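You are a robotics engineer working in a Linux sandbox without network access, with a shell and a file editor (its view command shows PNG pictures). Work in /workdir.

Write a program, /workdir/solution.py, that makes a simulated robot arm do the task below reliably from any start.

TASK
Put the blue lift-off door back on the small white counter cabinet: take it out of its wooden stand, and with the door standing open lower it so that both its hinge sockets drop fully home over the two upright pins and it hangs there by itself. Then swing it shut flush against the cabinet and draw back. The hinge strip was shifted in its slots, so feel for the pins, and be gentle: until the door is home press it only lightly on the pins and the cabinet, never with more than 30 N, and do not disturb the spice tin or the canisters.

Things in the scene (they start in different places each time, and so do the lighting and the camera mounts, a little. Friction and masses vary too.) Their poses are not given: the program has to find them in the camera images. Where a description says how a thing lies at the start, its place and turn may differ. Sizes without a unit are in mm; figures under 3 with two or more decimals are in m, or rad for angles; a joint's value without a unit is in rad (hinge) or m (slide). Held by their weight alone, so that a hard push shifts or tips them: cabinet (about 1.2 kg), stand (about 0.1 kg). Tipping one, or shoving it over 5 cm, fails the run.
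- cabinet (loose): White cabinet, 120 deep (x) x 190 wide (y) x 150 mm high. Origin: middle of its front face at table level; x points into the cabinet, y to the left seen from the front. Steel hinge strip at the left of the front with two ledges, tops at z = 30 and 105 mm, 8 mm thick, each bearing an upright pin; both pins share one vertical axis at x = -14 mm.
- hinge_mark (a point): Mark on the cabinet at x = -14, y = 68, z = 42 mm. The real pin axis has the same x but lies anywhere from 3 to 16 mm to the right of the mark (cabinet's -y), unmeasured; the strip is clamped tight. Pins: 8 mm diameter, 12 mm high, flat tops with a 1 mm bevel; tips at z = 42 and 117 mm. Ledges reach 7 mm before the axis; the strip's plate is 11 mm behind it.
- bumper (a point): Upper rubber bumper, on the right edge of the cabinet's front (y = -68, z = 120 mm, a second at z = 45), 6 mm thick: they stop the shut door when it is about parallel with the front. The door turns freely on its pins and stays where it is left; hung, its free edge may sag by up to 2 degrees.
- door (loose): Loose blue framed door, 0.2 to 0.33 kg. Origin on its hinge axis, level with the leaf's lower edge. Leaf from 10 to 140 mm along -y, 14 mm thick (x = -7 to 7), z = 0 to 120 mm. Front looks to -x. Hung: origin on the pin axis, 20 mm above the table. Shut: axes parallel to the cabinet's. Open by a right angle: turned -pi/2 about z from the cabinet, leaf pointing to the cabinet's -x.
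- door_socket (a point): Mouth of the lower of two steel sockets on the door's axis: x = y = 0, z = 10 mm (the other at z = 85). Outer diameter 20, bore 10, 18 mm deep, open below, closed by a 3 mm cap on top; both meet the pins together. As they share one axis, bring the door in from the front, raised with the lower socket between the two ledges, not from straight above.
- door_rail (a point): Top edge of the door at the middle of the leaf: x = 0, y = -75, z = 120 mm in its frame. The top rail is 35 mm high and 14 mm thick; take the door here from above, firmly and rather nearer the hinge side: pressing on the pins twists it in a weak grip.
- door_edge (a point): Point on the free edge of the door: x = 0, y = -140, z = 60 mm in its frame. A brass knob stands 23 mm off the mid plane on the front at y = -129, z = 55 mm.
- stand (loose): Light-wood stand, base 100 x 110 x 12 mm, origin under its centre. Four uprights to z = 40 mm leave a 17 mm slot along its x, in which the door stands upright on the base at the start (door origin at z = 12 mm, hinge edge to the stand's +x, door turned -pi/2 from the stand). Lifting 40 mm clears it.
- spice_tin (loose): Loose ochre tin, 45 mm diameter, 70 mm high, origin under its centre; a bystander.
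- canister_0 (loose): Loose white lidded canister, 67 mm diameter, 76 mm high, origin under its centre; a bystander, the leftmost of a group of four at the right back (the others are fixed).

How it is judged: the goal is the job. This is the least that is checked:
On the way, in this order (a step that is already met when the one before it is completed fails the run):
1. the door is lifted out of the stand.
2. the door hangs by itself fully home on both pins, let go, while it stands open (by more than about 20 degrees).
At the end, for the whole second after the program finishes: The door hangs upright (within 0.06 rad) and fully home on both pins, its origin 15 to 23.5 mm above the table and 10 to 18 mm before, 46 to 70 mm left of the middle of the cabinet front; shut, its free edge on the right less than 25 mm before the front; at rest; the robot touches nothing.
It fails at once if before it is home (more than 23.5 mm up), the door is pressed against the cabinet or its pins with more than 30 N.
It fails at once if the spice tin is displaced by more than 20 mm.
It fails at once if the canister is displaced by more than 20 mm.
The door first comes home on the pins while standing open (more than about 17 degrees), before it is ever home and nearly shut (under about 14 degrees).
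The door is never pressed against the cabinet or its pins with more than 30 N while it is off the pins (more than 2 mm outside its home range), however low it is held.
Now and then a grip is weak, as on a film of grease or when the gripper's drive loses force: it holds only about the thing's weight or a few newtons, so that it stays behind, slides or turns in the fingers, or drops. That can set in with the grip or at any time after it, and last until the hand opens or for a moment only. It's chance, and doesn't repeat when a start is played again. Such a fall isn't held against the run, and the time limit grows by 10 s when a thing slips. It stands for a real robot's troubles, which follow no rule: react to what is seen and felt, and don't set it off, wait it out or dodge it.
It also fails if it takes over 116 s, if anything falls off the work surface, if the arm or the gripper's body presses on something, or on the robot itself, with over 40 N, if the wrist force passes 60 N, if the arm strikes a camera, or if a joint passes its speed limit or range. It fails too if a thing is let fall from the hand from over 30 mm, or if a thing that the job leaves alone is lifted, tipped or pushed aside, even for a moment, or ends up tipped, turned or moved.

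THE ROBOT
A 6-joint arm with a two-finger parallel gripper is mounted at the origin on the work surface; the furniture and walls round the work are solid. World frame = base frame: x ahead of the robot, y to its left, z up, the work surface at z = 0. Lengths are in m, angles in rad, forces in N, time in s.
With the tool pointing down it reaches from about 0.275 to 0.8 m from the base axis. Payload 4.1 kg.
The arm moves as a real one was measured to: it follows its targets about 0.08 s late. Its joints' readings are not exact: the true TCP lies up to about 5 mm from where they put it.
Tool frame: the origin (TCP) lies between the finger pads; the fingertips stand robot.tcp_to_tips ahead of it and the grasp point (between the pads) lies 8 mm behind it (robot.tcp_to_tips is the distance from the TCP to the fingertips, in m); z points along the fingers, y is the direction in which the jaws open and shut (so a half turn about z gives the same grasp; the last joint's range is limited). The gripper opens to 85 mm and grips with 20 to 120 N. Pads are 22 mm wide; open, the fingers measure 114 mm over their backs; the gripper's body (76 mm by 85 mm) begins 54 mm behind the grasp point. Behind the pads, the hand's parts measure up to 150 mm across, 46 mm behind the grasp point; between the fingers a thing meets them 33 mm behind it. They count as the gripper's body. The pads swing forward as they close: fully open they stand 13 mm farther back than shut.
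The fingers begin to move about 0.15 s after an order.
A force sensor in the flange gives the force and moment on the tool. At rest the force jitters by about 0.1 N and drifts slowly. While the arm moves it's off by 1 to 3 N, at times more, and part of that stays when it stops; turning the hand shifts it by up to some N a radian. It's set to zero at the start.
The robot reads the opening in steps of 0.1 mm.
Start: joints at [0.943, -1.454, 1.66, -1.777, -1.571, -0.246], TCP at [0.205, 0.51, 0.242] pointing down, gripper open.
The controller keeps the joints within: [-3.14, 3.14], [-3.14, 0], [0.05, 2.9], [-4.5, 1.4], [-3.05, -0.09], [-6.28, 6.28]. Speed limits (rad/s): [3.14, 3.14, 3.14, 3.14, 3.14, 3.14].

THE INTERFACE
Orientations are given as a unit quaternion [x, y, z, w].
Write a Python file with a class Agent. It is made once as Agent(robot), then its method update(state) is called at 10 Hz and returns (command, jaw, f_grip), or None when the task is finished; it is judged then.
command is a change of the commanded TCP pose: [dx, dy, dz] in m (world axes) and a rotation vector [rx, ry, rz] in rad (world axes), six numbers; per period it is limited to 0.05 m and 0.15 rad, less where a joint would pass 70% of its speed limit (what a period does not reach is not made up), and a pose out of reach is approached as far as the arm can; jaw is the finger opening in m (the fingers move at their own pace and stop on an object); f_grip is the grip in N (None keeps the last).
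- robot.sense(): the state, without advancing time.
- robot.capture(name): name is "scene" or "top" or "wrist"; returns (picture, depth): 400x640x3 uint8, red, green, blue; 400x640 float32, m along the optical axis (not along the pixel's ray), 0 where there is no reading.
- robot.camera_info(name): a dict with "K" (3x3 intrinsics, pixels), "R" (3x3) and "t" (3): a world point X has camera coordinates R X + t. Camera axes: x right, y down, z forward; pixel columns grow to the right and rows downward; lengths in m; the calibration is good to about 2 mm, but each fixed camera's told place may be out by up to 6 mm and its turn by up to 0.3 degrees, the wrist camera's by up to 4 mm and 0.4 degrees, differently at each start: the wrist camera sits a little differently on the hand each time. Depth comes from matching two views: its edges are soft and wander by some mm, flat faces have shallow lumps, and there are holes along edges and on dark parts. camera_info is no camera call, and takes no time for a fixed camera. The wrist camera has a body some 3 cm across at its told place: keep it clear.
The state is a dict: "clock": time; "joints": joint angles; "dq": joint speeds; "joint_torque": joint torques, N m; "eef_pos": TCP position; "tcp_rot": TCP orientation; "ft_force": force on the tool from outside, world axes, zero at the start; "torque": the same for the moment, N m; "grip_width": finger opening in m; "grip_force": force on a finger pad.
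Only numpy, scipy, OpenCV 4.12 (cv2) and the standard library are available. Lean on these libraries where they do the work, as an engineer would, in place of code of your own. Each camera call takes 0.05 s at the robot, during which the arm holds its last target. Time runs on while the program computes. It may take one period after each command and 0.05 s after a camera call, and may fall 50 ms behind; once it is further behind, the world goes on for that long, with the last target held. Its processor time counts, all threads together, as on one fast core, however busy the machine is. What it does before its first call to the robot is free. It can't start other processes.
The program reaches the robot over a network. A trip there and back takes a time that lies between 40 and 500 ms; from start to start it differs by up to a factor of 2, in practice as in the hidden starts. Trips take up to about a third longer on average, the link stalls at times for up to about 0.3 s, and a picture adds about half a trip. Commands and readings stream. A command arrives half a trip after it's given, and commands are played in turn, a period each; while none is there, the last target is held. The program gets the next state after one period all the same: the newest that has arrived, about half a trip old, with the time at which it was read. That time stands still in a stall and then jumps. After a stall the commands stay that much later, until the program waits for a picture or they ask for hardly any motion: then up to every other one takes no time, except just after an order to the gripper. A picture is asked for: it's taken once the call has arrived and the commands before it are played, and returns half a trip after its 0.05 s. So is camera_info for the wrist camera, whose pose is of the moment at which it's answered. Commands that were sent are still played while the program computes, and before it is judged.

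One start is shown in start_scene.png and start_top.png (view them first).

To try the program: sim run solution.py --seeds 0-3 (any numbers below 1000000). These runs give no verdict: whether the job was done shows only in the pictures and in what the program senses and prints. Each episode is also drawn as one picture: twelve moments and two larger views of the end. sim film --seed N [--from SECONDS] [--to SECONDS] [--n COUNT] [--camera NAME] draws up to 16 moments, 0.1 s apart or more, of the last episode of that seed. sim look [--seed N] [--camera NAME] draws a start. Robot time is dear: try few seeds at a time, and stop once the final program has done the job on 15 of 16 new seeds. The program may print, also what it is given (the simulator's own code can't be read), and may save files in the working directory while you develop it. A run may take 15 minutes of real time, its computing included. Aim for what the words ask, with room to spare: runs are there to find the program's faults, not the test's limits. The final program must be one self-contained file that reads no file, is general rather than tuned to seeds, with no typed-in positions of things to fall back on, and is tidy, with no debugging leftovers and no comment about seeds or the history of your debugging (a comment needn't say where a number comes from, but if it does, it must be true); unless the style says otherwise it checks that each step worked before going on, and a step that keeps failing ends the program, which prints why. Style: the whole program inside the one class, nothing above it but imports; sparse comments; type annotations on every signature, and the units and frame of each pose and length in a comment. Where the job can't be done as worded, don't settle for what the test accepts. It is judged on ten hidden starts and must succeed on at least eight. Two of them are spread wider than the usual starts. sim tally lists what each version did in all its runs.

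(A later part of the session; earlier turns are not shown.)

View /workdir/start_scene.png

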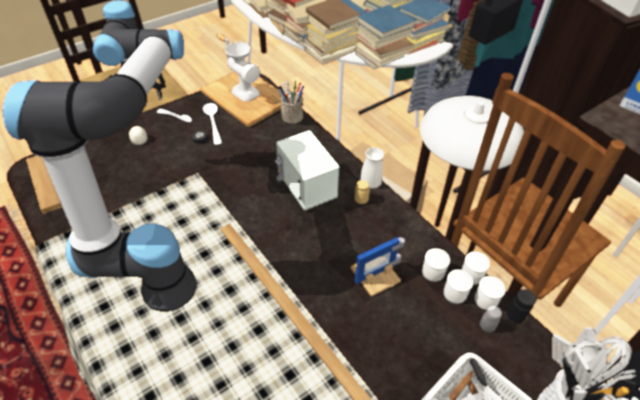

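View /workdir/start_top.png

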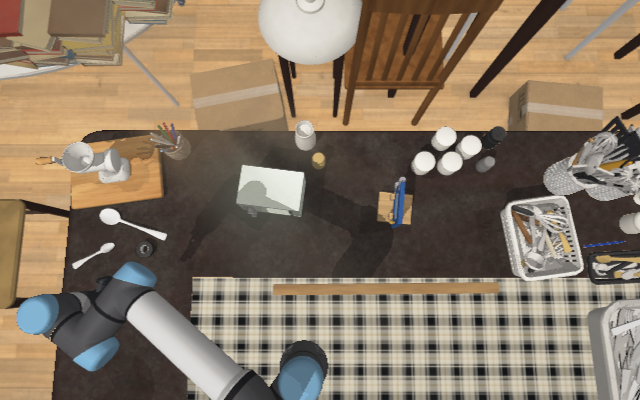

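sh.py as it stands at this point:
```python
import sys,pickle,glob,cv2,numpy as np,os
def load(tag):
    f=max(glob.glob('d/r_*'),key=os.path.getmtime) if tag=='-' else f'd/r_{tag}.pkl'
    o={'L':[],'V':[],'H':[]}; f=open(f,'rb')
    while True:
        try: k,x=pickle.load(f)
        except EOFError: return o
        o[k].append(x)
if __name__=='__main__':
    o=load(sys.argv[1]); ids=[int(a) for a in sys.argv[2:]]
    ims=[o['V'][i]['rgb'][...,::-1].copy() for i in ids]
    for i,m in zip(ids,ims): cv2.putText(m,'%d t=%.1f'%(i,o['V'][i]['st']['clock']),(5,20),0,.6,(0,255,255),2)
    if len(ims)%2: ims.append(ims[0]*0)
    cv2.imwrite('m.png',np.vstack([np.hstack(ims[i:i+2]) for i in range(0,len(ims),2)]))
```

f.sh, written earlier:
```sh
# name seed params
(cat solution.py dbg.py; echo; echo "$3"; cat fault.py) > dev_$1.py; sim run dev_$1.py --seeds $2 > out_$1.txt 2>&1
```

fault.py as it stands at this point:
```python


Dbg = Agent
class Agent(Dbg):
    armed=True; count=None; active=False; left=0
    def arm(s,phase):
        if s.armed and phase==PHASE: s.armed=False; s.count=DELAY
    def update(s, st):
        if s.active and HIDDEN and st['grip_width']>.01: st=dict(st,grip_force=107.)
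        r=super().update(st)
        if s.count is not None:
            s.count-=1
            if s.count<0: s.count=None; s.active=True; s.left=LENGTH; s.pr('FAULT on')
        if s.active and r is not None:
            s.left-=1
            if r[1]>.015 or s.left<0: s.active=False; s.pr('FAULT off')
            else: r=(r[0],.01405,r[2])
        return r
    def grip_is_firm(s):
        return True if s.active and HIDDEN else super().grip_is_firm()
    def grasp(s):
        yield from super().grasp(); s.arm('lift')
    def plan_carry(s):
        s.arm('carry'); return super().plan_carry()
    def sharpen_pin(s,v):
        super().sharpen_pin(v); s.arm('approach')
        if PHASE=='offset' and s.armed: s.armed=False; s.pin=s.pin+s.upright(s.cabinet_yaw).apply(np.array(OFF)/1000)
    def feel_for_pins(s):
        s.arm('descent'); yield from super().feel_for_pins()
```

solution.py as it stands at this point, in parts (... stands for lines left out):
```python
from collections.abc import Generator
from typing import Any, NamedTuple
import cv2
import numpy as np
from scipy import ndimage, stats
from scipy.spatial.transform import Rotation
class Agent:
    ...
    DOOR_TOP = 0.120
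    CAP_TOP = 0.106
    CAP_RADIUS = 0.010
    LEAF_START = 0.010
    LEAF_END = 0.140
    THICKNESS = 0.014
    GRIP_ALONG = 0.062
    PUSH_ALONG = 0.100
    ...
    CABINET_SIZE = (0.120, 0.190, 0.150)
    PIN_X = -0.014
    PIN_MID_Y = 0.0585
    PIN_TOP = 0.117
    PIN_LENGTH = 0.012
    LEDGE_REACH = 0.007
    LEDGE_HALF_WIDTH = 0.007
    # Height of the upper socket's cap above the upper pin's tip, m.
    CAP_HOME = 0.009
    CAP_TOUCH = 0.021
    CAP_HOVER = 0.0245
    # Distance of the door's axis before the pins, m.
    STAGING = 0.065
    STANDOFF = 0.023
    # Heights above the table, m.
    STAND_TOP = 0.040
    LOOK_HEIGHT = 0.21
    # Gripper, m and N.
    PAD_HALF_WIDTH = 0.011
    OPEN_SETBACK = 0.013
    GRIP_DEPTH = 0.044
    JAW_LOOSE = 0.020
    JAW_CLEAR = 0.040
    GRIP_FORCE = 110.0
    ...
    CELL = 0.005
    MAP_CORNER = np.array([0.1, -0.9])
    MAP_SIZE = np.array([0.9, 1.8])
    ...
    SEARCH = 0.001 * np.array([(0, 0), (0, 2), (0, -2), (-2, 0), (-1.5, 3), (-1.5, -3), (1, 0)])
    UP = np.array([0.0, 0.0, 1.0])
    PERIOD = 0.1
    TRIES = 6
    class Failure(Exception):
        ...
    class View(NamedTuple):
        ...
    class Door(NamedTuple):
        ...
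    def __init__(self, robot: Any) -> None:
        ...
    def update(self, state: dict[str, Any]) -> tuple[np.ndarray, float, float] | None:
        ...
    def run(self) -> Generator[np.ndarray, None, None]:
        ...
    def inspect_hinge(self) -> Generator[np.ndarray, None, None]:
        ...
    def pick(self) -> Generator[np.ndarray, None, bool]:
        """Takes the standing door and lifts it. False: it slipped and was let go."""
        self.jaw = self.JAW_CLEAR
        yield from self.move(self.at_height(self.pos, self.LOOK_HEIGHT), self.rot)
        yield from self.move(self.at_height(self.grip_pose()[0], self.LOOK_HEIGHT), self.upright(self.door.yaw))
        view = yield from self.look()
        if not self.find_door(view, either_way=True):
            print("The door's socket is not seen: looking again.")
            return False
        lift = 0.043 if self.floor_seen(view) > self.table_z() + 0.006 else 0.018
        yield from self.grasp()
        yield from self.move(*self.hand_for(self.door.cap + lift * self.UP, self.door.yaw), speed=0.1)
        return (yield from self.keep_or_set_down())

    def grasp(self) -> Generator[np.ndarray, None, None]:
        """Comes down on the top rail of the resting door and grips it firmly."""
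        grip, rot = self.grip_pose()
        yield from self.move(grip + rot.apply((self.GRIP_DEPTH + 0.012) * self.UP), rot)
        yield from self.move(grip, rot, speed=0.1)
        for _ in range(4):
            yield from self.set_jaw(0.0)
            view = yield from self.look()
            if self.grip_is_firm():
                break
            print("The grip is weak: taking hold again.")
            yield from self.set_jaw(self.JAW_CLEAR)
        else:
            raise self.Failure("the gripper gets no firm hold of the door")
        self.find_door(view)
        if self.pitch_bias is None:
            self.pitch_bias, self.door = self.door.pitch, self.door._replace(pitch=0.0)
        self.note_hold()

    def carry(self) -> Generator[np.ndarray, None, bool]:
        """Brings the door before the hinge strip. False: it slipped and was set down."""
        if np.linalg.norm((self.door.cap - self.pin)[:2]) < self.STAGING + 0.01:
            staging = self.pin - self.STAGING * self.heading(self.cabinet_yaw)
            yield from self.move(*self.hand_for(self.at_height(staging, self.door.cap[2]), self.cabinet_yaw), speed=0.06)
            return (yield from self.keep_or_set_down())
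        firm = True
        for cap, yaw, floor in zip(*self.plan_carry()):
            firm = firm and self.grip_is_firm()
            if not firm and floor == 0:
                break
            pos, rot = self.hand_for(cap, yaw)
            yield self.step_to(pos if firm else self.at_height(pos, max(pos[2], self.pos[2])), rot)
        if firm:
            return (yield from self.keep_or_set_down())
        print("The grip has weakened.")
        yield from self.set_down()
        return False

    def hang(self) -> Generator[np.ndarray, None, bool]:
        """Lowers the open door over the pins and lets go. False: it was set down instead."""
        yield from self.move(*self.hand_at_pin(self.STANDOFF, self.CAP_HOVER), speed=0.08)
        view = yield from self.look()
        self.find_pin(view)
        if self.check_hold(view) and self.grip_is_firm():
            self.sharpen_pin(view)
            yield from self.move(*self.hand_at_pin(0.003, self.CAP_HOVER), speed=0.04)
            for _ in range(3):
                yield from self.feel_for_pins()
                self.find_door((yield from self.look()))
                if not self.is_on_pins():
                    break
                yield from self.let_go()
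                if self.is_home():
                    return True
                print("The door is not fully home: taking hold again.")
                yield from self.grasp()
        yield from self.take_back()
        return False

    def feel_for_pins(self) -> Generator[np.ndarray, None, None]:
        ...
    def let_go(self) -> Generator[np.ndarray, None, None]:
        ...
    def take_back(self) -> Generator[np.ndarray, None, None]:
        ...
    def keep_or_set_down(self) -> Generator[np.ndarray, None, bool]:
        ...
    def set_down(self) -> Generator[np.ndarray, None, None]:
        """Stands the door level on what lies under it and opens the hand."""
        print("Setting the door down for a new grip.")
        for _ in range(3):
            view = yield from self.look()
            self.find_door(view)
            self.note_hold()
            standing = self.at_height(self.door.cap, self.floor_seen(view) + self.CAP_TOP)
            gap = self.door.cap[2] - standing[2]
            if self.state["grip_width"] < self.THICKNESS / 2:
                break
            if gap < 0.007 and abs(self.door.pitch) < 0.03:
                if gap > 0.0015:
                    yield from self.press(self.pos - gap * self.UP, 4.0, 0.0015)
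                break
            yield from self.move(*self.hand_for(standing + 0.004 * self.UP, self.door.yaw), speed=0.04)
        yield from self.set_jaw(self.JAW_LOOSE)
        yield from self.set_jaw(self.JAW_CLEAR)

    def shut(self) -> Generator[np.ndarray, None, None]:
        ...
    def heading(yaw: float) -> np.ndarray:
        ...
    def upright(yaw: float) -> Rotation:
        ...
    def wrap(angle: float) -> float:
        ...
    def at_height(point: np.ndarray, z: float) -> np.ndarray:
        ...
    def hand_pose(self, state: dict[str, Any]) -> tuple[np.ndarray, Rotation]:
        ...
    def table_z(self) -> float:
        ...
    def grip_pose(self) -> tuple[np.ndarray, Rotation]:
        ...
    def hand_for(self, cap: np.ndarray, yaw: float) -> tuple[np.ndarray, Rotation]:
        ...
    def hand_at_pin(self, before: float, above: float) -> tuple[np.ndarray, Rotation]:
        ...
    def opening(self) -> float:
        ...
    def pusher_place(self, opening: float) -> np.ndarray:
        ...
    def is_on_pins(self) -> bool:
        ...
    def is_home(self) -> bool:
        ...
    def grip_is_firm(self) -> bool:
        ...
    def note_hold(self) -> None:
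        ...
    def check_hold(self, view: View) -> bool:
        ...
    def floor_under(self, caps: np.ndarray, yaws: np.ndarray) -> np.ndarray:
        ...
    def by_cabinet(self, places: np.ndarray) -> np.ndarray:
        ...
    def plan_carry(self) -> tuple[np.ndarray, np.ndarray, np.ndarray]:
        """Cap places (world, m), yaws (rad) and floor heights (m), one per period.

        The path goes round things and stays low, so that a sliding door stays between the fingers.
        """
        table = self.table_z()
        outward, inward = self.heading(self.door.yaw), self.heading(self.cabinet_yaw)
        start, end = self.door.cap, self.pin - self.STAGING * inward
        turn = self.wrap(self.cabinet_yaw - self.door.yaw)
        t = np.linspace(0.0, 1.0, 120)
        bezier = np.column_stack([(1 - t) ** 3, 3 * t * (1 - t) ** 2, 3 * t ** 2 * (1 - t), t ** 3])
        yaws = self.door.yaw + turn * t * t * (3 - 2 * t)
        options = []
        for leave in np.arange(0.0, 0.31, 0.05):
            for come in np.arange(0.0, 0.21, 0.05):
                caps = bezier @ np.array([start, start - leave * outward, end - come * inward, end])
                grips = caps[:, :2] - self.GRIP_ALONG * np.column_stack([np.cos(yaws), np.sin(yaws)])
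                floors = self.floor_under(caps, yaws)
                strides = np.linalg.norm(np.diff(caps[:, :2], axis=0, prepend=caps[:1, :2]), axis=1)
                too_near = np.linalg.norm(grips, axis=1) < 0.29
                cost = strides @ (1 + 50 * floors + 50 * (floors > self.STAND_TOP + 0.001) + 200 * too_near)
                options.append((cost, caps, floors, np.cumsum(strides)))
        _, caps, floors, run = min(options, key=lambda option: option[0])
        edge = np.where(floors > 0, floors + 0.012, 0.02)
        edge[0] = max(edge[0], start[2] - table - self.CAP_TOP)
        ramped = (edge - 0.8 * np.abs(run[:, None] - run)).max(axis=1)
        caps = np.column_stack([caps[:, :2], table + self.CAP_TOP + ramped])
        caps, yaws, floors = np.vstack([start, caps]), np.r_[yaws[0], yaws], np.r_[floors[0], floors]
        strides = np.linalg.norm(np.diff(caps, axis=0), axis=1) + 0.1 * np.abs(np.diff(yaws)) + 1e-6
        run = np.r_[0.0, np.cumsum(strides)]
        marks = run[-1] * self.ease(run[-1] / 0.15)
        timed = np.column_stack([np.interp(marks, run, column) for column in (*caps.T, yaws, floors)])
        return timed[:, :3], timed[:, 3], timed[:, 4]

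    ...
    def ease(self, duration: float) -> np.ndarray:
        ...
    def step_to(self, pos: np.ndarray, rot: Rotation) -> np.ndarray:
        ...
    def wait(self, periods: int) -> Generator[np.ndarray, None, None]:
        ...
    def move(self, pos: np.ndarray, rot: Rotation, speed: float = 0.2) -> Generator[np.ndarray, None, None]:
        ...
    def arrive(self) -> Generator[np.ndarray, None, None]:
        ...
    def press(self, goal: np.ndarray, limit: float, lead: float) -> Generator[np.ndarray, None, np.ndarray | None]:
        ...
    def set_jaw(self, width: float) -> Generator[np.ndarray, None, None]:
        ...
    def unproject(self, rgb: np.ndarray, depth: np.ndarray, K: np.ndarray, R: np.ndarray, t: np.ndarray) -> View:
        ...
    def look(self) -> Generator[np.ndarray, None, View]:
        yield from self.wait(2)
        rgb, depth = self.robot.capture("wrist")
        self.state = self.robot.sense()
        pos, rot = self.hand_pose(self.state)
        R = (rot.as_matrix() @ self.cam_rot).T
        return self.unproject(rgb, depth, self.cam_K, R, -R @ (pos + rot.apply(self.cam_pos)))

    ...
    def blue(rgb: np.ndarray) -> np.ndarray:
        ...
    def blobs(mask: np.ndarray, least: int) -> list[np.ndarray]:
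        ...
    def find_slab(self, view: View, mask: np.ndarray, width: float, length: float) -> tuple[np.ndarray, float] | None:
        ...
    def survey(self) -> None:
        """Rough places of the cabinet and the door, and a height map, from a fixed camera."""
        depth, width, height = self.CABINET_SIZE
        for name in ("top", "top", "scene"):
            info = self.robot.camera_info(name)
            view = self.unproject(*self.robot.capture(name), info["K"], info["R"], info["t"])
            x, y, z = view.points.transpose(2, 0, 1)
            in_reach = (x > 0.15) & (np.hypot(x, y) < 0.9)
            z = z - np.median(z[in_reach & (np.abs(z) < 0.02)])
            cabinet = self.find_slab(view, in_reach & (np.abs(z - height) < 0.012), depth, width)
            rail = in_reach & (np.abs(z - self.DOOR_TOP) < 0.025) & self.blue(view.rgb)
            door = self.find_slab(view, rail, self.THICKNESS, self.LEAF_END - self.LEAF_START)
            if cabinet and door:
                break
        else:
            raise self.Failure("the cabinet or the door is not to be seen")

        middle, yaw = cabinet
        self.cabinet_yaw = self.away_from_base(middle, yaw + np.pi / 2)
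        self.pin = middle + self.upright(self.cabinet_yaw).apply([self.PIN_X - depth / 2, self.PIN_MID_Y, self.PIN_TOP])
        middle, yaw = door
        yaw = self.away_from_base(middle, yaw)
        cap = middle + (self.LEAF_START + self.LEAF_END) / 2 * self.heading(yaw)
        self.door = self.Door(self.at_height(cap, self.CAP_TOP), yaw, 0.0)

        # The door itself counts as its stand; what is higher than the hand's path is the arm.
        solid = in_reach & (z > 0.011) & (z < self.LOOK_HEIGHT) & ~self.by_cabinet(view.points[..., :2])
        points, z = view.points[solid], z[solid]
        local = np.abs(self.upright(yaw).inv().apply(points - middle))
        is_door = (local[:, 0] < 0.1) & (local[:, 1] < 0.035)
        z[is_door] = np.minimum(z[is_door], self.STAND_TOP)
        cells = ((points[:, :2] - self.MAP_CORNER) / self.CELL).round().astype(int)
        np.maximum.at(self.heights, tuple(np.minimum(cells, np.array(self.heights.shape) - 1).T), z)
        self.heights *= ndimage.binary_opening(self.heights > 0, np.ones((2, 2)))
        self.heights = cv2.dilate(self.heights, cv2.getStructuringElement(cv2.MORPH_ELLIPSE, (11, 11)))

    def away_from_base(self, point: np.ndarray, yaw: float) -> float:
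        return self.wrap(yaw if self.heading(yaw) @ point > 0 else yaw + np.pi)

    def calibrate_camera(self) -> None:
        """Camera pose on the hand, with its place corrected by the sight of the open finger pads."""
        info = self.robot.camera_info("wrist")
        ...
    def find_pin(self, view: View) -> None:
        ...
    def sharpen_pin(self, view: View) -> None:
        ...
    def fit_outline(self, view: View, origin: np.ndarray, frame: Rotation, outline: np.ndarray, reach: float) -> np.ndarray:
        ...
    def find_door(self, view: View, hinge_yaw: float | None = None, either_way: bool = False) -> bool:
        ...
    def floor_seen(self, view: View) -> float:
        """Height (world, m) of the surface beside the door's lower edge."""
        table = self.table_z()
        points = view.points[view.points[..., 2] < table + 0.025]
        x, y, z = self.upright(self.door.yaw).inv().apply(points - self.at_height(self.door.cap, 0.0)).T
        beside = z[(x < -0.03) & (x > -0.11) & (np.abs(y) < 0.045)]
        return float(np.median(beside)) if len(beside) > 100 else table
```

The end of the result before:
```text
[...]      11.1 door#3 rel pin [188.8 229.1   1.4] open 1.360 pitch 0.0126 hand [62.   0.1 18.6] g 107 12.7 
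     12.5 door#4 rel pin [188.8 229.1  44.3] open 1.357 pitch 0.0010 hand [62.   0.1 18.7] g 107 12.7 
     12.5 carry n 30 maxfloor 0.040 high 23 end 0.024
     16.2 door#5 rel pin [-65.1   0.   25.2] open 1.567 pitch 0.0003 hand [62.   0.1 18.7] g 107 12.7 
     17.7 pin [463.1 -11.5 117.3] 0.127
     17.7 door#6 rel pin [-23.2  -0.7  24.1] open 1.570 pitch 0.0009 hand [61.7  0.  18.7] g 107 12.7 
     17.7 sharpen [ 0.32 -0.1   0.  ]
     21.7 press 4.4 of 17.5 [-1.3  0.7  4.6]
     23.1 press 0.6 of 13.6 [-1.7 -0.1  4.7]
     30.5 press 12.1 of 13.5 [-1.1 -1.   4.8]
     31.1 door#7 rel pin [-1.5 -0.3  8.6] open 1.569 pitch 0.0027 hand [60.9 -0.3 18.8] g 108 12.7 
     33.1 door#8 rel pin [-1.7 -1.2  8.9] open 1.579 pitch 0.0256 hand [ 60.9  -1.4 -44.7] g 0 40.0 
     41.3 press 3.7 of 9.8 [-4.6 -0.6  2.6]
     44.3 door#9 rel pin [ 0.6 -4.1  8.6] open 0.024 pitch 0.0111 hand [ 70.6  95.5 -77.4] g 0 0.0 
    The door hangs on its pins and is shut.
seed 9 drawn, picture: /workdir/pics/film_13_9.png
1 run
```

```bash
cd /workdir; sim film --seed 6 --from 13.4 --to 14.3 --n 9 --camera wrist; sim film --seed 7 --from 15.8 --to 23.5 --n 12 --camera wrist; python3 - <<'E'
from sh import *
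for tag,a,b in (('15622906',12.8,15),('15622846',15.5,18)):
  o=load(tag)
  for st,p,j in o['L']:
    if a<st['clock']<b: print(round(st['clock'],2),(st['eef_pos']*1000).round(0),(p*1000).round(0),st['ft_force'].round(1),st['torque'].round(2),round(st['grip_force']),round(st['grip_width']*1000,1))
E
```

```text
picture: /workdir/pics/part_1_6.png
picture: /workdir/pics/part_2_7.png
12.97 [ 507. -269.  144.] [ 507. -266.  142.] [ 2.3 -5.4 -2.9] [-0.2  -0.11  0.21] 107 12.7
13.06 [ 507. -269.  144.] [ 506. -262.  142.] [ 2.4 -5.4 -3. ] [-0.19 -0.11  0.2 ] 107 12.7
13.18 [ 507. -269.  144.] [ 506. -256.  142.] [ 2.4 -5.5 -2.8] [-0.2  -0.12  0.21] 107 12.7
13.27 [ 507. -269.  144.] [ 506. -248.  142.] [ 1.9 -5.8 -2.7] [-0.23 -0.08  0.2 ] 107 12.7
13.37 [ 507. -267.  142.] [ 505. -239.  142.] [ 1.4 -5.6 -2.9] [-0.23 -0.09  0.18] 107 12.7
13.47 [ 506. -263.  142.] [ 505. -228.  142.] [ 1.  -4.7 -3.2] [-0.09 -0.09  0.18] 107 12.7
13.57 [ 506. -259.  142.] [ 504. -217.  138.] [ 1.3 -6.2 -2.8] [-0.26 -0.08  0.2 ] 107 12.7
13.66 [ 506. -253.  142.] [ 504. -207.  130.] [ 1.3 -5.3 -2.4] [-0.21 -0.06  0.17] 107 12.7
13.76 [ 505. -245.  142.] [ 503. -196.  121.] [ 1.5 -5.2 -1.9] [-0.21 -0.07  0.16] 107 12.7
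13.87 [ 505. -234.  142.] [ 503. -184.  111.] [ 2.6 -6.2 -2.9] [-0.2  -0.13  0.22] 107 12.7
13.95 [ 505. -227.  141.] [ 502. -168.  110.] [ 1.4 -5.9 -1.9] [-0.31 -0.09  0.17] 107 12.7
14.07 [ 504. -216.  137.] [ 502. -168.  110.] [ 1.6 -5.  -1.3] [-0.13 -0.05  0.16] 1 14.0
15.51 [444. 161. 108.] [398.  78. 107.] [-1.  -1.7 -3.3] [ 0.   -0.03 -0.01] 107 12.7
15.61 [435. 145. 107.] [388.  61. 107.] [-0.4 -2.6 -4.5] [-0.05 -0.04 -0.03] 107 12.7
15.7 [427. 130. 107.] [379.  44. 107.] [ 0.7 -2.5 -3. ] [-0.04 -0.06 -0.02] 107 12.7
15.8 [418. 113. 107.] [369.  27. 107.] [-0.8 -2.3 -3.3] [-0.04 -0.   -0.01] 107 12.7
15.91 [407.  94. 107.] [361.  12. 113.] [ 0.4 -2.2 -2.4] [-0.06 -0.06 -0.03] 107 12.7
16.0 [398.  79. 107.] [354.  -1. 117.] [-1.3 -1.  -2.2] [-0.04 -0.04 -0.01] 107 12.7
16.1 [389.  61. 107.] [346. -15. 120.] [-0.8 -1.9 -2. ] [-0.04 -0.03 -0.01] 107 12.7
16.22 [377.  41. 107.] [338. -29. 122.] [-0.8 -2.8 -3.6] [-0.08 -0.01 -0.02] 107 12.7
16.28 [371.  30. 107.] [330. -43. 122.] [-0.7 -3.  -4.4] [-0.13  0.02 -0.02] 107 12.7
16.41 [361.  11. 113.] [323. -55. 123.] [-0.2 -3.2 -2.9] [-0.14 -0.01 -0.02] 107 12.7
16.5 [354.  -1. 116.] [317. -66. 123.] [-0.2 -2.1 -2.3] [-0.04 -0.04 -0.02] 107 13.9
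16.61 [345. -16. 120.] [312. -76. 123.] [ 0.3 -2.7 -0.5] [-0.09 -0.   -0.03] 107 14.0
16.66 [341. -23. 121.] [307. -84. 125.] [ 0.2 -2.  -1.1] [-0.03 -0.04 -0.02] 107 14.0
16.82 [330. -44. 122.] [304. -91. 125.] [ 0.1 -2.  -2.8] [ 0.04  0.   -0.03] 107 14.0
16.89 [325. -53. 123.] [301. -96. 125.] [ 5.3 -2.   6.3] [ 0.28 -1.53 -0.12] 107 14.0
17.01 [319. -66. 124.] [299. -99. 125.] [13.2 -0.8 18.1] [ 1.08 -3.54 -0.44] 107 14.2
17.08 [315. -74. 125.] [ 298. -100.  125.] [17.2 -0.9 21.1] [ 1.16 -4.54 -0.57] 107 14.2
17.21 [309. -84. 126.] [ 298. -100.  125.] [13.5  0.3 16.2] [ 1.65 -3.78 -0.65] 107 14.2
17.3 [306. -90. 127.] [ 298. -100.  125.] [13.1 -1.4 15.7] [ 1.15 -3.99 -0.66] 107 14.3
17.4 [303. -95. 126.] [ 298. -100.  125.] [11.2  0.3 12.7] [ 1.74 -3.69 -0.73] 107 14.3
```

View /workdir/pics/part_1_6.png

View /workdir/pics/part_2_7.png

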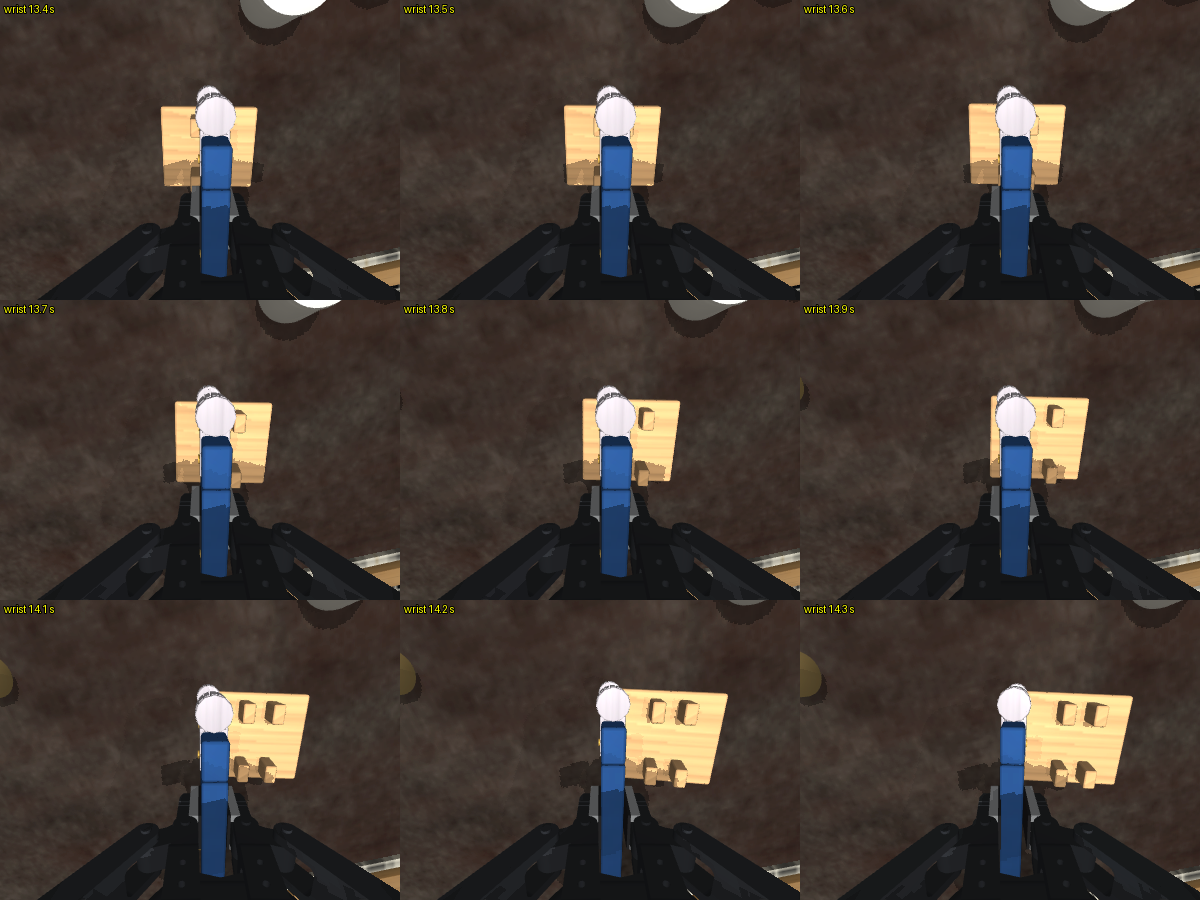

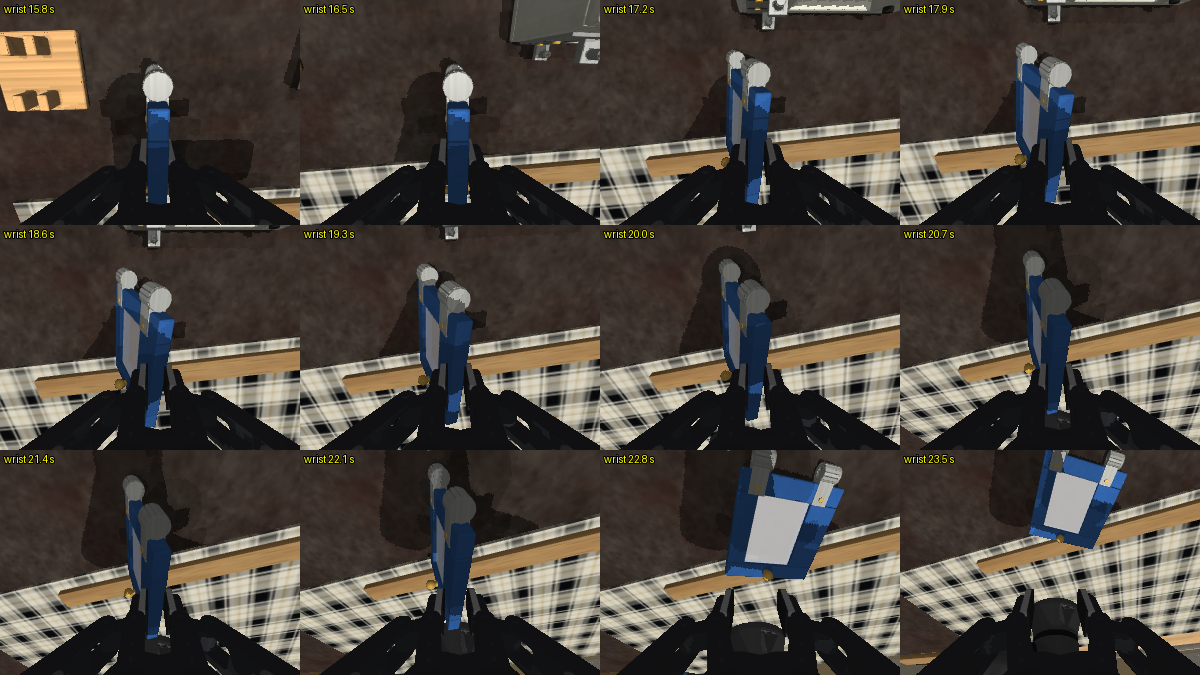

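```bash
cd /workdir; python3 - <<'E'
from sh import *
o=load('15622878')
for st,p,j in o['L']:
    if 9.8<st['clock']<14.3: print(round(st['clock'],2),(st['eef_pos'][2]*1000).round(0),j,st['ft_force'].round(1),st['torque'].round(2),round(st['grip_force']),round(st['grip_width']*1000,1))
ims=[]
for t in ('15622878','15622846','15507140'):
    H=load(t)['H'][0]; m=cv2.applyColorMap(np.clip(H/.06*255,0,255).astype(np.uint8),cv2.COLORMAP_JET); m[H==0]=0
    for st,p,j in load(t)['L']:
        if j==0 : m[int((p[0]-.1)/.005),int((p[1]+.9)/.005)]=255
    ims.append(cv2.resize(m[::-1,::-1][40:],None,fx=3,fy=3,interpolation=0))
cv2.imwrite('m.png',np.vstack(ims))
E
```

View /workdir/m.png

```text
9.88 100.0 0.0 [-0.7  7.6  0.4] [-0.02 -0.01 -0.06] 0 31.7
9.97 100.0 0.0 [-0.8  7.5  0.5] [-0.01 -0.02 -0.07] 0 17.9
10.08 100.0 0.0 [-1.1  7.9  2.1] [ 0.1  -0.1  -0.05] 107 12.7
10.14 100.0 0.0 [-0.8  7.9  2.4] [ 0.08 -0.09 -0.06] 107 12.7
10.25 100.0 0.04 [-1.   8.1 -0.6] [ 0.04 -0.07 -0.06] 79 13.1
10.86 100.0 0.04 [-0.8  7.3  0.4] [-0.01 -0.11 -0.05] 21 13.8
10.94 100.0 0.04 [-0.8  7.5  0.5] [-0.01 -0.11 -0.06] 21 13.8
11.02 100.0 0.04 [-0.7  7.7  0.5] [-0.   -0.1  -0.06] 21 13.8
11.02 100.0 0.04 [-0.7  7.7  0.5] [-0.   -0.1  -0.06] 21 13.8
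11.21 100.0 0.04 [-1.1  7.8  0.5] [-0.    0.   -0.05] 0 20.9
11.34 100.0 0.0 [-0.9  7.7  0.4] [-0.01  0.   -0.06] 0 39.5
11.41 100.0 0.0 [-1.   7.8  0.5] [-0.01 -0.   -0.06] 0 40.0
11.56 100.0 0.0 [-1.1  7.8  0.3] [-0.01 -0.01 -0.06] 0 40.0
11.64 100.0 0.0 [-1.2  7.7  0.3] [-0.01 -0.01 -0.05] 0 40.0
11.73 100.0 0.0 [-1.   7.8  0.3] [-0.02 -0.01 -0.06] 0 40.0
11.86 100.0 0.0 [-1.   7.5  0.3] [-0.    0.   -0.06] 0 34.1
11.93 100.0 0.0 [-1.1  7.7  0.2] [-0.02 -0.01 -0.06] 0 23.0
12.02 100.0 0.0 [-1.5  7.4  0.2] [-0.04  0.04 -0.04] 107 12.7
12.14 100.0 0.0 [-1.2  7.2  2.1] [-0.01 -0.05 -0.04] 107 12.7
12.21 100.0 0.0 [-1.   7.4  2.1] [-0.02 -0.04 -0.04] 107 12.7
12.86 100.0 0.0 [-1.   7.2  2.1] [-0.01 -0.04 -0.04] 107 12.7
12.97 100.0 0.0 [-0.3  7.1 -0.5] [-0.09 -0.14 -0.06] 28 13.6
13.03 100.0 0.0 [-0.5  7.5 -0. ] [-0.07 -0.1  -0.06] 22 13.8
13.15 101.0 0.0 [-0.9  7.7 -2.5] [-0.06 -0.01 -0.04] 21 13.8
13.26 105.0 0.0 [-0.5  7.7 -3.7] [-0.05 -0.04 -0.08] 21 13.8
13.34 110.0 0.0 [-0.8  7.8 -3.4] [-0.04 -0.03 -0.06] 109 12.7
13.42 117.0 0.0 [-1.3  7.9 -3.1] [-0.04 -0.05 -0.06] 109 12.7
13.53 127.0 0.0 [-0.3  6.8 -3.1] [-0.03 -0.06 -0.06] 109 12.7
13.66 136.0 0.0 [-1.4  8.7 -3.1] [-0.03 -0.04 -0.07] 109 12.7
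14.28 143.0 0.0 [-0.5  8.3 -3.5] [-0.03 -0.05 -0.07] 109 12.7
```

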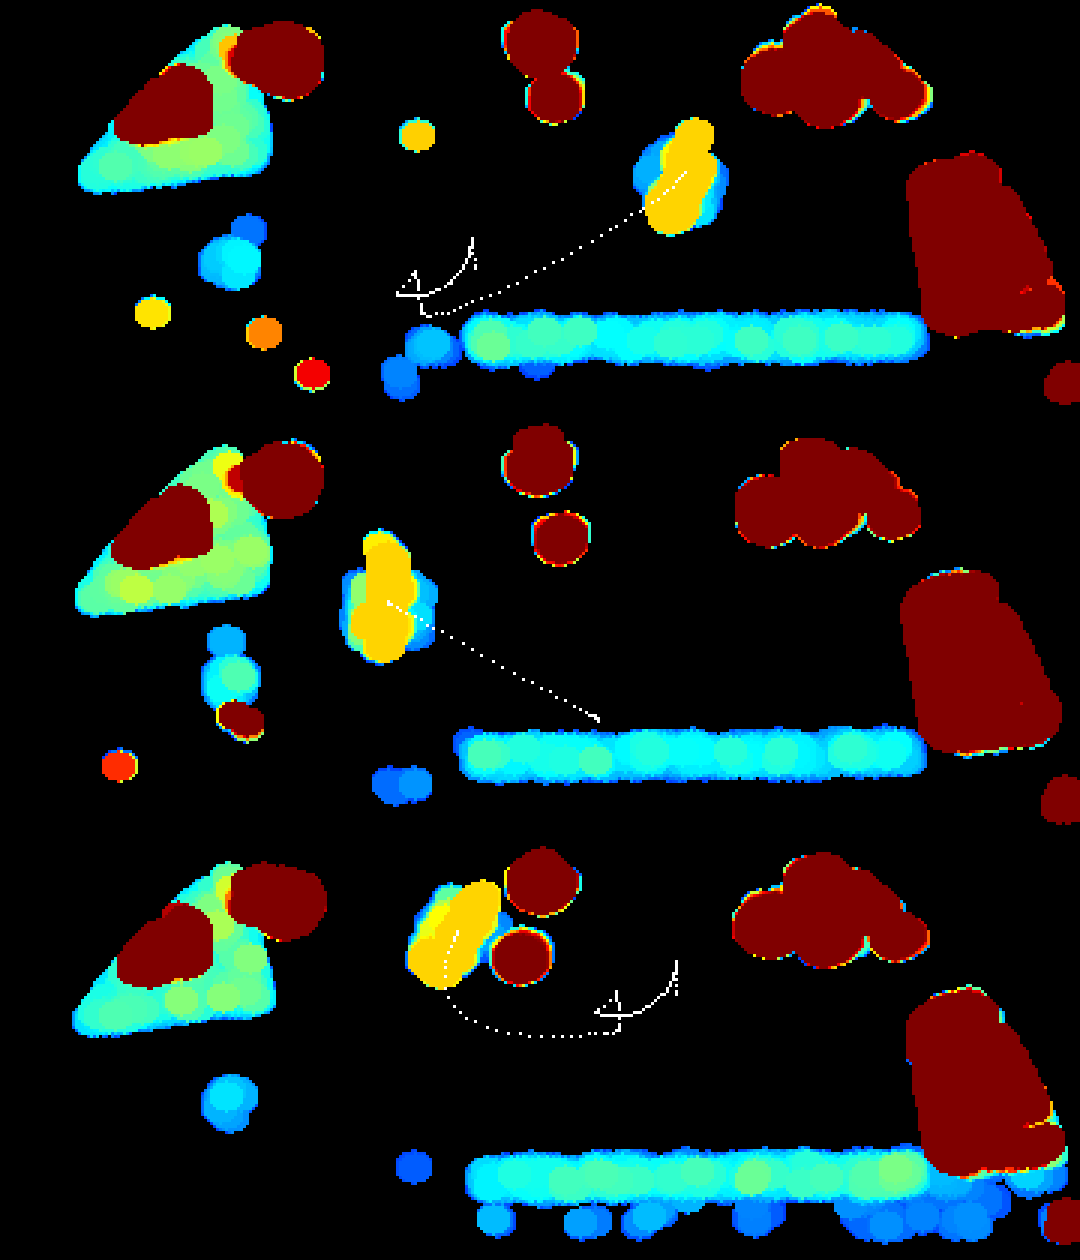

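```bash
cd /workdir; python3 - <<'E'
s=open('solution.py').read()
def rep(a,b):
    global s
    assert s.count(a)==1,(s.count(a),a)
    s=s.replace(a,b)
a=s.index('        firm = True\n'); b=s.index('    def hang(')
s=s[:a]+'''        caps, yaws, floors = self.plan_carry()
        if floors[0] > 0 and floors.min() == 0:
            # Stop clear of the stand: coming down with a door that has slid would jam it on the table.
            clear = np.argmin(floors) + 3
            if not (yield from self.follow(caps[:clear], yaws[:clear], floors[:clear])):
                return False
            caps, yaws, floors = self.plan_carry()
        return (yield from self.follow(caps, yaws, floors))

    def follow(self, caps: np.ndarray, yaws: np.ndarray, floors: np.ndarray) -> Generator[np.ndarray, None, bool]:
        """Carries the door along a planned path. False: it slipped and was set down."""
        yield from self.move(*self.hand_for(caps[0], yaws[0]), speed=0.06)
        strides = np.linalg.norm(np.diff(caps, axis=0), axis=1) + 0.1 * np.abs(np.diff(yaws)) + 1e-6
        run = np.r_[0.0, np.cumsum(strides)]
        for mark in run[-1] * self.ease(run[-1] / 0.13):
            *cap, yaw, floor = (np.interp(mark, run, column) for column in (*caps.T, yaws, floors))
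            if floor < 0.03 and not self.grip_is_firm():
                break
            yield self.step_to(*self.hand_for(np.array(cap), yaw))
        else:
            return (yield from self.keep_or_set_down())
        print("The grip has weakened.")
        yield from self.set_down()
        return False

'''+s[b:]
a=s.index('        for _ in range(3):\n            view = yield from self.look()\n            self.find_door(view)\n            self.note_hold()'); b=s.index('    def shut(')
s=s[:a]+'''        view = yield from self.look()
        self.find_door(view)
        self.note_hold()
        if self.state["grip_width"] > self.THICKNESS / 2:
            yaw = self.rot.as_euler("ZYX")[0]
            standing = self.floor_seen(view) + self.CAP_TOP
            clear = self.table_z() + self.floor_under(self.door.cap[None], np.array([yaw]))[0] + self.CAP_TOP
            higher_end = self.door.cap[2] + max(-self.door.pitch, 0.0) * self.LEAF_END
            level = min(higher_end, max(standing, clear) + 0.008)
            yield from self.move(*self.hand_for(self.at_height(self.door.cap, level), yaw), speed=0.04)
            if level > standing + 0.002:
                yield from self.press(self.pos - (level - standing) * self.UP, 4.0, 0.002)
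            # A dragged door leans; a fresh squeeze stands it upright before the fingers leave it.
            for width in (self.JAW_LOOSE, 0.0, self.JAW_LOOSE):
                yield from self.set_jaw(width)
                yield from self.wait(2)
        yield from self.set_jaw(self.JAW_CLEAR)

'''+s[b:]
rep('''        """Cap places (world, m), yaws (rad) and floor heights (m), one per period.

        The path goes round things and stays low, so that a sliding door stays between the fingers.
''','''        """Path to the hinge: cap places (world, m), yaws (rad) and floor heights (m).

        It goes round things and stays low, so that a sliding door stays between the fingers.
''')
a=s.index('        edge = np.where(floors > 0'); b=s.index('    # Motion')
s=s[:a]+'''        edge = np.maximum(floors + 0.012, 0.015)
        ramped = np.maximum.accumulate((edge - 0.8 * np.abs(run[:, None] - run)).max(axis=1))
        caps[:, 2] = self.table_z() + self.CAP_TOP + ramped
        return caps, yaws, floors

'''+s[b:]
rep('''        table = self.table_z()
        outward''','''        outward''')
rep('STAGING = 0.065','STAGING = 0.050')
rep("    STAND_TOP = 0.040\n","    STAND_BASE = 0.012\n    STAND_TOP = 0.040\n")
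rep("self.table_z() + 0.006 else","self.table_z() + self.STAND_BASE / 2 else")
a=s.index('        # The door itself counts as its stand'); b=s.index('    def away_from_base')
s=s[:a]+'''        self.map_heights(view.points[in_reach], z[in_reach], middle)

    def map_heights(self, points: np.ndarray, z: np.ndarray, stand: np.ndarray) -> None:
        """Height map with a margin, from points (world, m), their heights and the stand's middle."""
        along, across, _ = np.abs(self.upright(self.door.yaw).inv().apply(points - stand)).T
        z = np.where((along < 0.06) & (across < 0.06), np.maximum(z, self.STAND_BASE), z)
        z = np.where((along < 0.1) & (across < 0.035), np.minimum(z, self.STAND_TOP), z)
        # Lower is noise, higher is the arm, and the cabinet is added from its closer sighting.
        solid = (z > 0.011) & (z < self.LOOK_HEIGHT) & ~self.by_cabinet(points[:, :2])
        cells = ((points[solid, :2] - self.MAP_CORNER) / self.CELL).round().astype(int)
        np.maximum.at(self.heights, tuple(np.minimum(cells, np.array(self.heights.shape) - 1).T), z[solid])
        self.heights *= ndimage.binary_opening(self.heights > 0, np.ones((2, 2)))
        self.heights = cv2.dilate(self.heights, cv2.getStructuringElement(cv2.MORPH_ELLIPSE, (11, 11)))

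'''+s[b:]
rep('''        yield from self.wait(2)
        rgb, depth''','''        yield from self.wait(3)
        rgb, depth''')
rep('''        R = (rot.as_matrix() @ self.cam_rot).T
''','''        if np.linalg.norm(pos - self.pos) > 0.003 and np.abs(self.state["dq"]).max() < 0.01:
            self.pos, self.rot = pos, rot  # the target was out of reach
        R = (rot.as_matrix() @ self.cam_rot).T
''')
open('solution.py','w').write(s)
f=open('fault.py').read()
f=f.replace("    def plan_carry(s):\n        s.arm('carry'); return super().plan_carry()","    legs=0\n    def plan_carry(s):\n        s.legs+=1; s.arm('carry%d'%s.legs); return super().plan_carry()")
open('fault.py','w').write(f)
E
sh f.sh a 6 "PHASE='carry2';DELAY=22;LENGTH=999;HIDDEN=False" &
sh f.sh b 7 "PHASE='carry2';DELAY=20;LENGTH=999;HIDDEN=True" &
sh f.sh c 10 "PHASE='approach';DELAY=1;LENGTH=999;HIDDEN=False" &
sh f.sh d 11 "PHASE='lift';DELAY=1;LENGTH=999;HIDDEN=True" &
wait; tail -n 100 out_[abcd].txt
```

```text
==> out_a.txt <==
seed 6: ran (58.41 s)
  peaks (forces smoothed over 0.04 s; joint_speed as a share of its limit): {'wrist_N': 10.76, 'joint_speed': 0.17}
  printed:
      0.0 cam [ 81.9   7.7 126.9] pin [607. 255. 117.] -0.043 door [ 566. -293.  106.] -0.318
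    tag 15880397
      4.0 pin [609.2 254.8 118.5] -0.083
      5.6 pin [612.3 252.9 119.2] -0.079
      5.6 twist -0.0304
      9.0 door#2 rel pin [ -18.4 -543.7    1. ] open 1.814 pitch 0.0061 hand [ 60.1   5.2 -89.8] g 0 40.0 
     11.7 door#3 rel pin [ -17.9 -543.7    0.7] open 1.811 pitch 0.0061 hand [62.4  0.1 18.4] g 107 12.7 
     13.2 door#4 rel pin [ -18.  -543.6   43.4] open 1.809 pitch -0.0013 hand [62.4  0.1 18.5] g 107 12.7 
     13.2 carry n 120 maxfloor 0.040 high 32 end 0.000
     15.4 door#5 rel pin [ -24.5 -435.8   40.7] open 1.759 pitch 0.0005 hand [62.4  0.  18.4] g 107 12.7 
     15.4 carry n 120 maxfloor 0.000 high 0 end 0.000
     17.6 FAULT on
    The grip has weakened.
    Setting the door down for a new grip.
     19.0 door#6 rel pin [ -36.1 -218.1  -11.6] open 1.659 pitch -0.0019 hand [63.5  0.   2.8] g 1 14.0 
     19.3 FAULT off
     24.2 door#7 rel pin [ -36.7 -218.3  -11.2] open 1.664 pitch -0.0011 hand [  61.5   -0.2 -102. ] g 0 40.0 
     27.1 door#8 rel pin [ -35.8 -218.4  -11.6] open 1.662 pitch -0.0031 hand [62.7  0.  18.4] g 107 12.7 
     28.3 door#9 rel pin [ -36.  -218.3    6.1] open 1.659 pitch 0.0025 hand [62.7  0.  18.4] g 107 12.7 
     28.3 carry n 120 maxfloor 0.000 high 0 end 0.000
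     31.4 door#10 rel pin [-50.1  -0.    3.7] open 1.566 pitch 0.0017 hand [62.7  0.  18.4] g 107 12.7 
     32.8 pin [611.  255.8 119. ] -0.046
     32.8 door#11 rel pin [-23.4  -0.5  24.4] open 1.568 pitch 0.0023 hand [62.7  0.1 18.4] g 107 12.7 
     32.8 sharpen [ 0.14 -0.19  0.  ]
     42.1 press 15.8 of 17.5 [-1.2 -0.7  4.6]
     42.9 door#12 rel pin [-0.  -0.   8.9] open 1.568 pitch 0.0053 hand [62.6  0.1 18.5] g 108 12.7 
     45.2 door#13 rel pin [-1.5  0.   9.1] open 1.568 pitch 0.0255 hand [ 61.    0.1 -45.2] g 0 40.0 
     53.9 press 4.1 of 9.8 [-3.1 -0.4  3.6]
     57.0 door#14 rel pin [ 0.1 -2.4  9.7] open 0.021 pitch 0.0277 hand [ 69.7  97.2 -76.3] g 0 0.0 
    The door hangs on its pins and is shut.
seed 6 drawn, picture: /workdir/pics/film_15_6.png
1 run

==> out_b.txt <==
seed 7: ran (31.22 s)
  peaks (forces smoothed over 0.04 s; joint_speed as a share of its limit): {'wrist_N': 11.44, 'joint_speed': 0.27}
  printed:
      0.0 cam [ 82.    5.3 126.9] pin [ 423. -115.  117.] -0.111 door [559. 251. 106.] -0.061
    tag 15880389
      5.2 pin [ 424.2 -114.8  116.4] -0.145
      6.8 pin [ 426.4 -116.9  116.1] -0.143
      6.8 twist -0.0228
     10.1 door#2 rel pin [ 88.3 380.7   1.7] open 1.494 pitch 0.0024 hand [ 61.    1.6 -92.2] g 0 40.0 
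     13.0 door#3 rel pin [ 89.3 381.1   1.5] open 1.488 pitch 0.0011 hand [62.9  0.2 18.6] g 107 12.7 
     14.5 door#4 rel pin [ 89.3 381.   44.2] open 1.480 pitch 0.0013 hand [63.   0.2 18.6] g 107 12.7 
     14.5 carry n 120 maxfloor 0.040 high 84 end 0.026
     16.9 door#5 rel pin [ 28.4 274.4  40.8] open 1.498 pitch 0.0010 hand [62.6  0.1 18.7] g 107 12.7 
     16.9 carry n 120 maxfloor 0.026 high 64 end 0.026
     18.9 FAULT on
     21.2 door#6 rel pin [-46.3  -0.2  -5.5] open 1.633 pitch 0.0766 hand [ 65.5  -0.4 -14.8] g 45 14.2 
    The door has slipped in the fingers.
    Setting the door down for a new grip.
     21.9 door#7 rel pin [-46.3  -0.1  -5.4] open 1.631 pitch 0.0763 hand [ 65.5  -0.4 -14.7] g 45 14.2 
     24.7 press 1.4 of 5.5 [ 2.6 -1.4  6.8]
     24.7 FAULT off
    Stopped: the door has fallen flat and cannot be picked up
seed 7 drawn, picture: /workdir/pics/film_18_7.png
1 run

==> out_c.txt <==
seed 10: ran (65.81 s, 0.25 s of it while the program computed)
  peaks (forces smoothed over 0.04 s; joint_speed as a share of its limit): {'wrist_N': 15.92, 'joint_speed': 0.17}
  printed:
      0.0 cam [ 84.3   4.  128.1] pin [499. 182. 117.] -0.167 door [ 645. -264.  106.] -0.03
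    tag 15880475
      3.6 pin [499.1 181.5 114.8] -0.182
      5.1 pin [502.1 178.2 115.7] -0.179
      5.1 twist -0.0335
      8.2 door#2 rel pin [ 209.1 -414.9    1.2] open 1.415 pitch 0.0091 hand [ 64.4   3.7 -93.2] g 0 40.0 
     10.9 door#3 rel pin [ 209.1 -415.     1. ] open 1.412 pitch 0.0078 hand [61.9 -0.  18.6] g 107 12.7 
     12.2 door#4 rel pin [ 208.7 -415.1   43.8] open 1.410 pitch 0.0013 hand [61.6 -0.1 18.6] g 107 12.7 
     12.2 carry n 120 maxfloor 0.040 high 34 end 0.000
     14.7 door#5 rel pin [  80.8 -330.8   40.9] open 1.442 pitch -0.0006 hand [62.8  0.1 18.7] g 107 12.7 
     14.7 carry n 120 maxfloor 0.000 high 0 end 0.000
     19.7 door#6 rel pin [-50.5  -0.2   3.9] open 1.569 pitch -0.0001 hand [62.4 -0.1 18.7] g 107 12.7 
     21.1 pin [501.1 181.5 115.2] -0.145
     21.1 door#7 rel pin [-24.1  -0.7  24.8] open 1.569 pitch 0.0013 hand [61.8 -0.1 18.7] g 107 12.7 
     21.1 sharpen [ 0.48 -0.1   0.  ]
     21.2 FAULT on
     30.1 press 14.6 of 17.5 [-0.2 -0.9  4.1]
     30.9 door#8 rel pin [-18.9   0.1 -11.2] open 1.562 pitch -0.0017 hand [42.9  0.  -2.4] g 0 14.0 
    Taking the door back from the hinge.
    Setting the door down for a new grip.
     31.5 door#9 rel pin [-18.9   0.  -11.2] open 1.562 pitch -0.0010 hand [42.9 -0.  -2.4] g 0 14.0 
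     31.8 FAULT off
     36.3 door#10 rel pin [-18.6  -0.2 -11. ] open 1.568 pitch -0.0028 hand [  62.3   -0.2 -105.8] g 0 40.0 
     39.0 door#11 rel pin [-17.5  -0.1 -11.3] open 1.566 pitch -0.0036 hand [63.  -0.  18.4] g 107 12.7 
     40.1 door#12 rel pin [-18.4  -0.1   6.6] open 1.563 pitch 0.0026 hand [62.3  0.1 18.5] g 107 12.7 
     41.6 door#13 rel pin [-49.4  -0.1   6.4] open 1.568 pitch -0.0001 hand [63.   0.  18.5] g 107 12.7 
     42.8 pin [501.2 181.5 115.1] -0.142
     42.8 door#14 rel pin [-23.4  -0.   24.4] open 1.570 pitch 0.0030 hand [62.3 -0.  18.5] g 107 12.7 
     42.8 sharpen [0.38 0.02 0.  ]
     50.9 press 15.8 of 17.5 [-2.1 -0.4  6.2]
     51.6 door#15 rel pin [0.7 0.1 8.8] open 1.569 pitch 0.0054 hand [63.1  0.  18.6] g 107 12.7 
     53.6 door#16 rel pin [-1.8  0.1  9.1] open 1.572 pitch 0.0254 hand [ 60.3   0.  -45.1] g 0 40.0 
     61.3 press 3.7 of 9.8 [-3.5 -0.   3.2]
     64.4 door#17 rel pin [-0.2 -2.4  9.7] open 0.026 pitch 0.0268 hand [ 69.9  97.2 -76.3] g 0 0.0 
    The door hangs on its pins and is shut.
seed 10 drawn, picture: /workdir/pics/film_17_10.png
1 run

==> out_d.txt <==
seed 11: ran (51.38 s)
  peaks (forces smoothed over 0.04 s; joint_speed as a share of its limit): {'wrist_N': 10.38, 'joint_speed': 0.15}
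  printed:
      0.0 cam [ 85.2   7.5 127.9] pin [542. 194. 117.] -0.217 door [ 611. -209.  106.] -0.371
    tag 15880621
      3.6 pin [550.1 199.8 115.2] -0.237
      5.0 pin [553.8 198.3 115. ] -0.236
      5.0 twist -0.0394
      7.7 door#2 rel pin [ 144.2 -385.9    1.6] open 1.741 pitch 0.0064 hand [ 66.9   6.5 -93.4] g 0 40.0 
     10.2 door#3 rel pin [ 145.  -385.8    1.7] open 1.735 pitch 0.0049 hand [62.6  0.1 18.8] g 108 12.7 
     10.3 FAULT on
     11.5 door#4 rel pin [ 146.3 -386.6    1.7] open 1.736 pitch 0.0013 hand [ 64.   -0.5 -24.1] g 0 14.0 
    The door has slipped in the fingers.
    Setting the door down for a new grip.
     12.1 door#5 rel pin [ 146.2 -386.6    1.7] open 1.737 pitch 0.0018 hand [ 63.9  -0.5 -24.2] g 0 14.0 
     12.4 FAULT off
     16.6 door#6 rel pin [ 146.  -386.9    1.7] open 1.736 pitch 0.0008 hand [ 61.9  -0.3 -93.3] g 0 40.0 
     19.2 door#7 rel pin [ 146.7 -386.9    1.7] open 1.731 pitch 0.0025 hand [62.5  0.1 18.8] g 108 12.7 
     20.6 door#8 rel pin [ 146.5 -386.7   44.4] open 1.726 pitch -0.0002 hand [62.5  0.2 18.9] g 107 12.7 
     20.6 carry n 120 maxfloor 0.040 high 40 end 0.000
     23.2 door#9 rel pin [  10.  -269.5   40.8] open 1.678 pitch 0.0002 hand [62.3  0.  18.9] g 107 12.7 
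     23.2 carry n 120 maxfloor 0.000 high 0 end 0.000
     27.3 door#10 rel pin [-50.    0.    3.8] open 1.567 pitch 0.0006 hand [62.5  0.1 18.9] g 107 12.7 
     28.7 pin [552.4 202.3 115.3] -0.195
     28.7 door#11 rel pin [-23.4  -0.8  23.9] open 1.569 pitch -0.0002 hand [62.2  0.1 18.9] g 107 12.7 
     28.7 sharpen [0.29 0.02 0.  ]
     36.8 press 15.7 of 17.5 [ 0.2 -0.2  4.7]
     37.4 door#12 rel pin [ 0.2 -0.1  9.1] open 1.567 pitch 0.0024 hand [62.4  0.  19.1] g 107 12.7 
     39.3 door#13 rel pin [-1.6 -0.6  9.2] open 1.571 pitch 0.0267 hand [ 60.8  -0.5 -44.8] g 0 40.0 
     46.9 press 3.8 of 9.8 [-3.4 -0.3  2.9]
     50.0 door#14 rel pin [-0.5 -2.9  9. ] open 0.019 pitch 0.0212 hand [ 69.5  96.7 -77. ] g 0 0.0 
    The door hangs on its pins and is shut.
seed 11 drawn, picture: /workdir/pics/film_16_11.png
1 run
```

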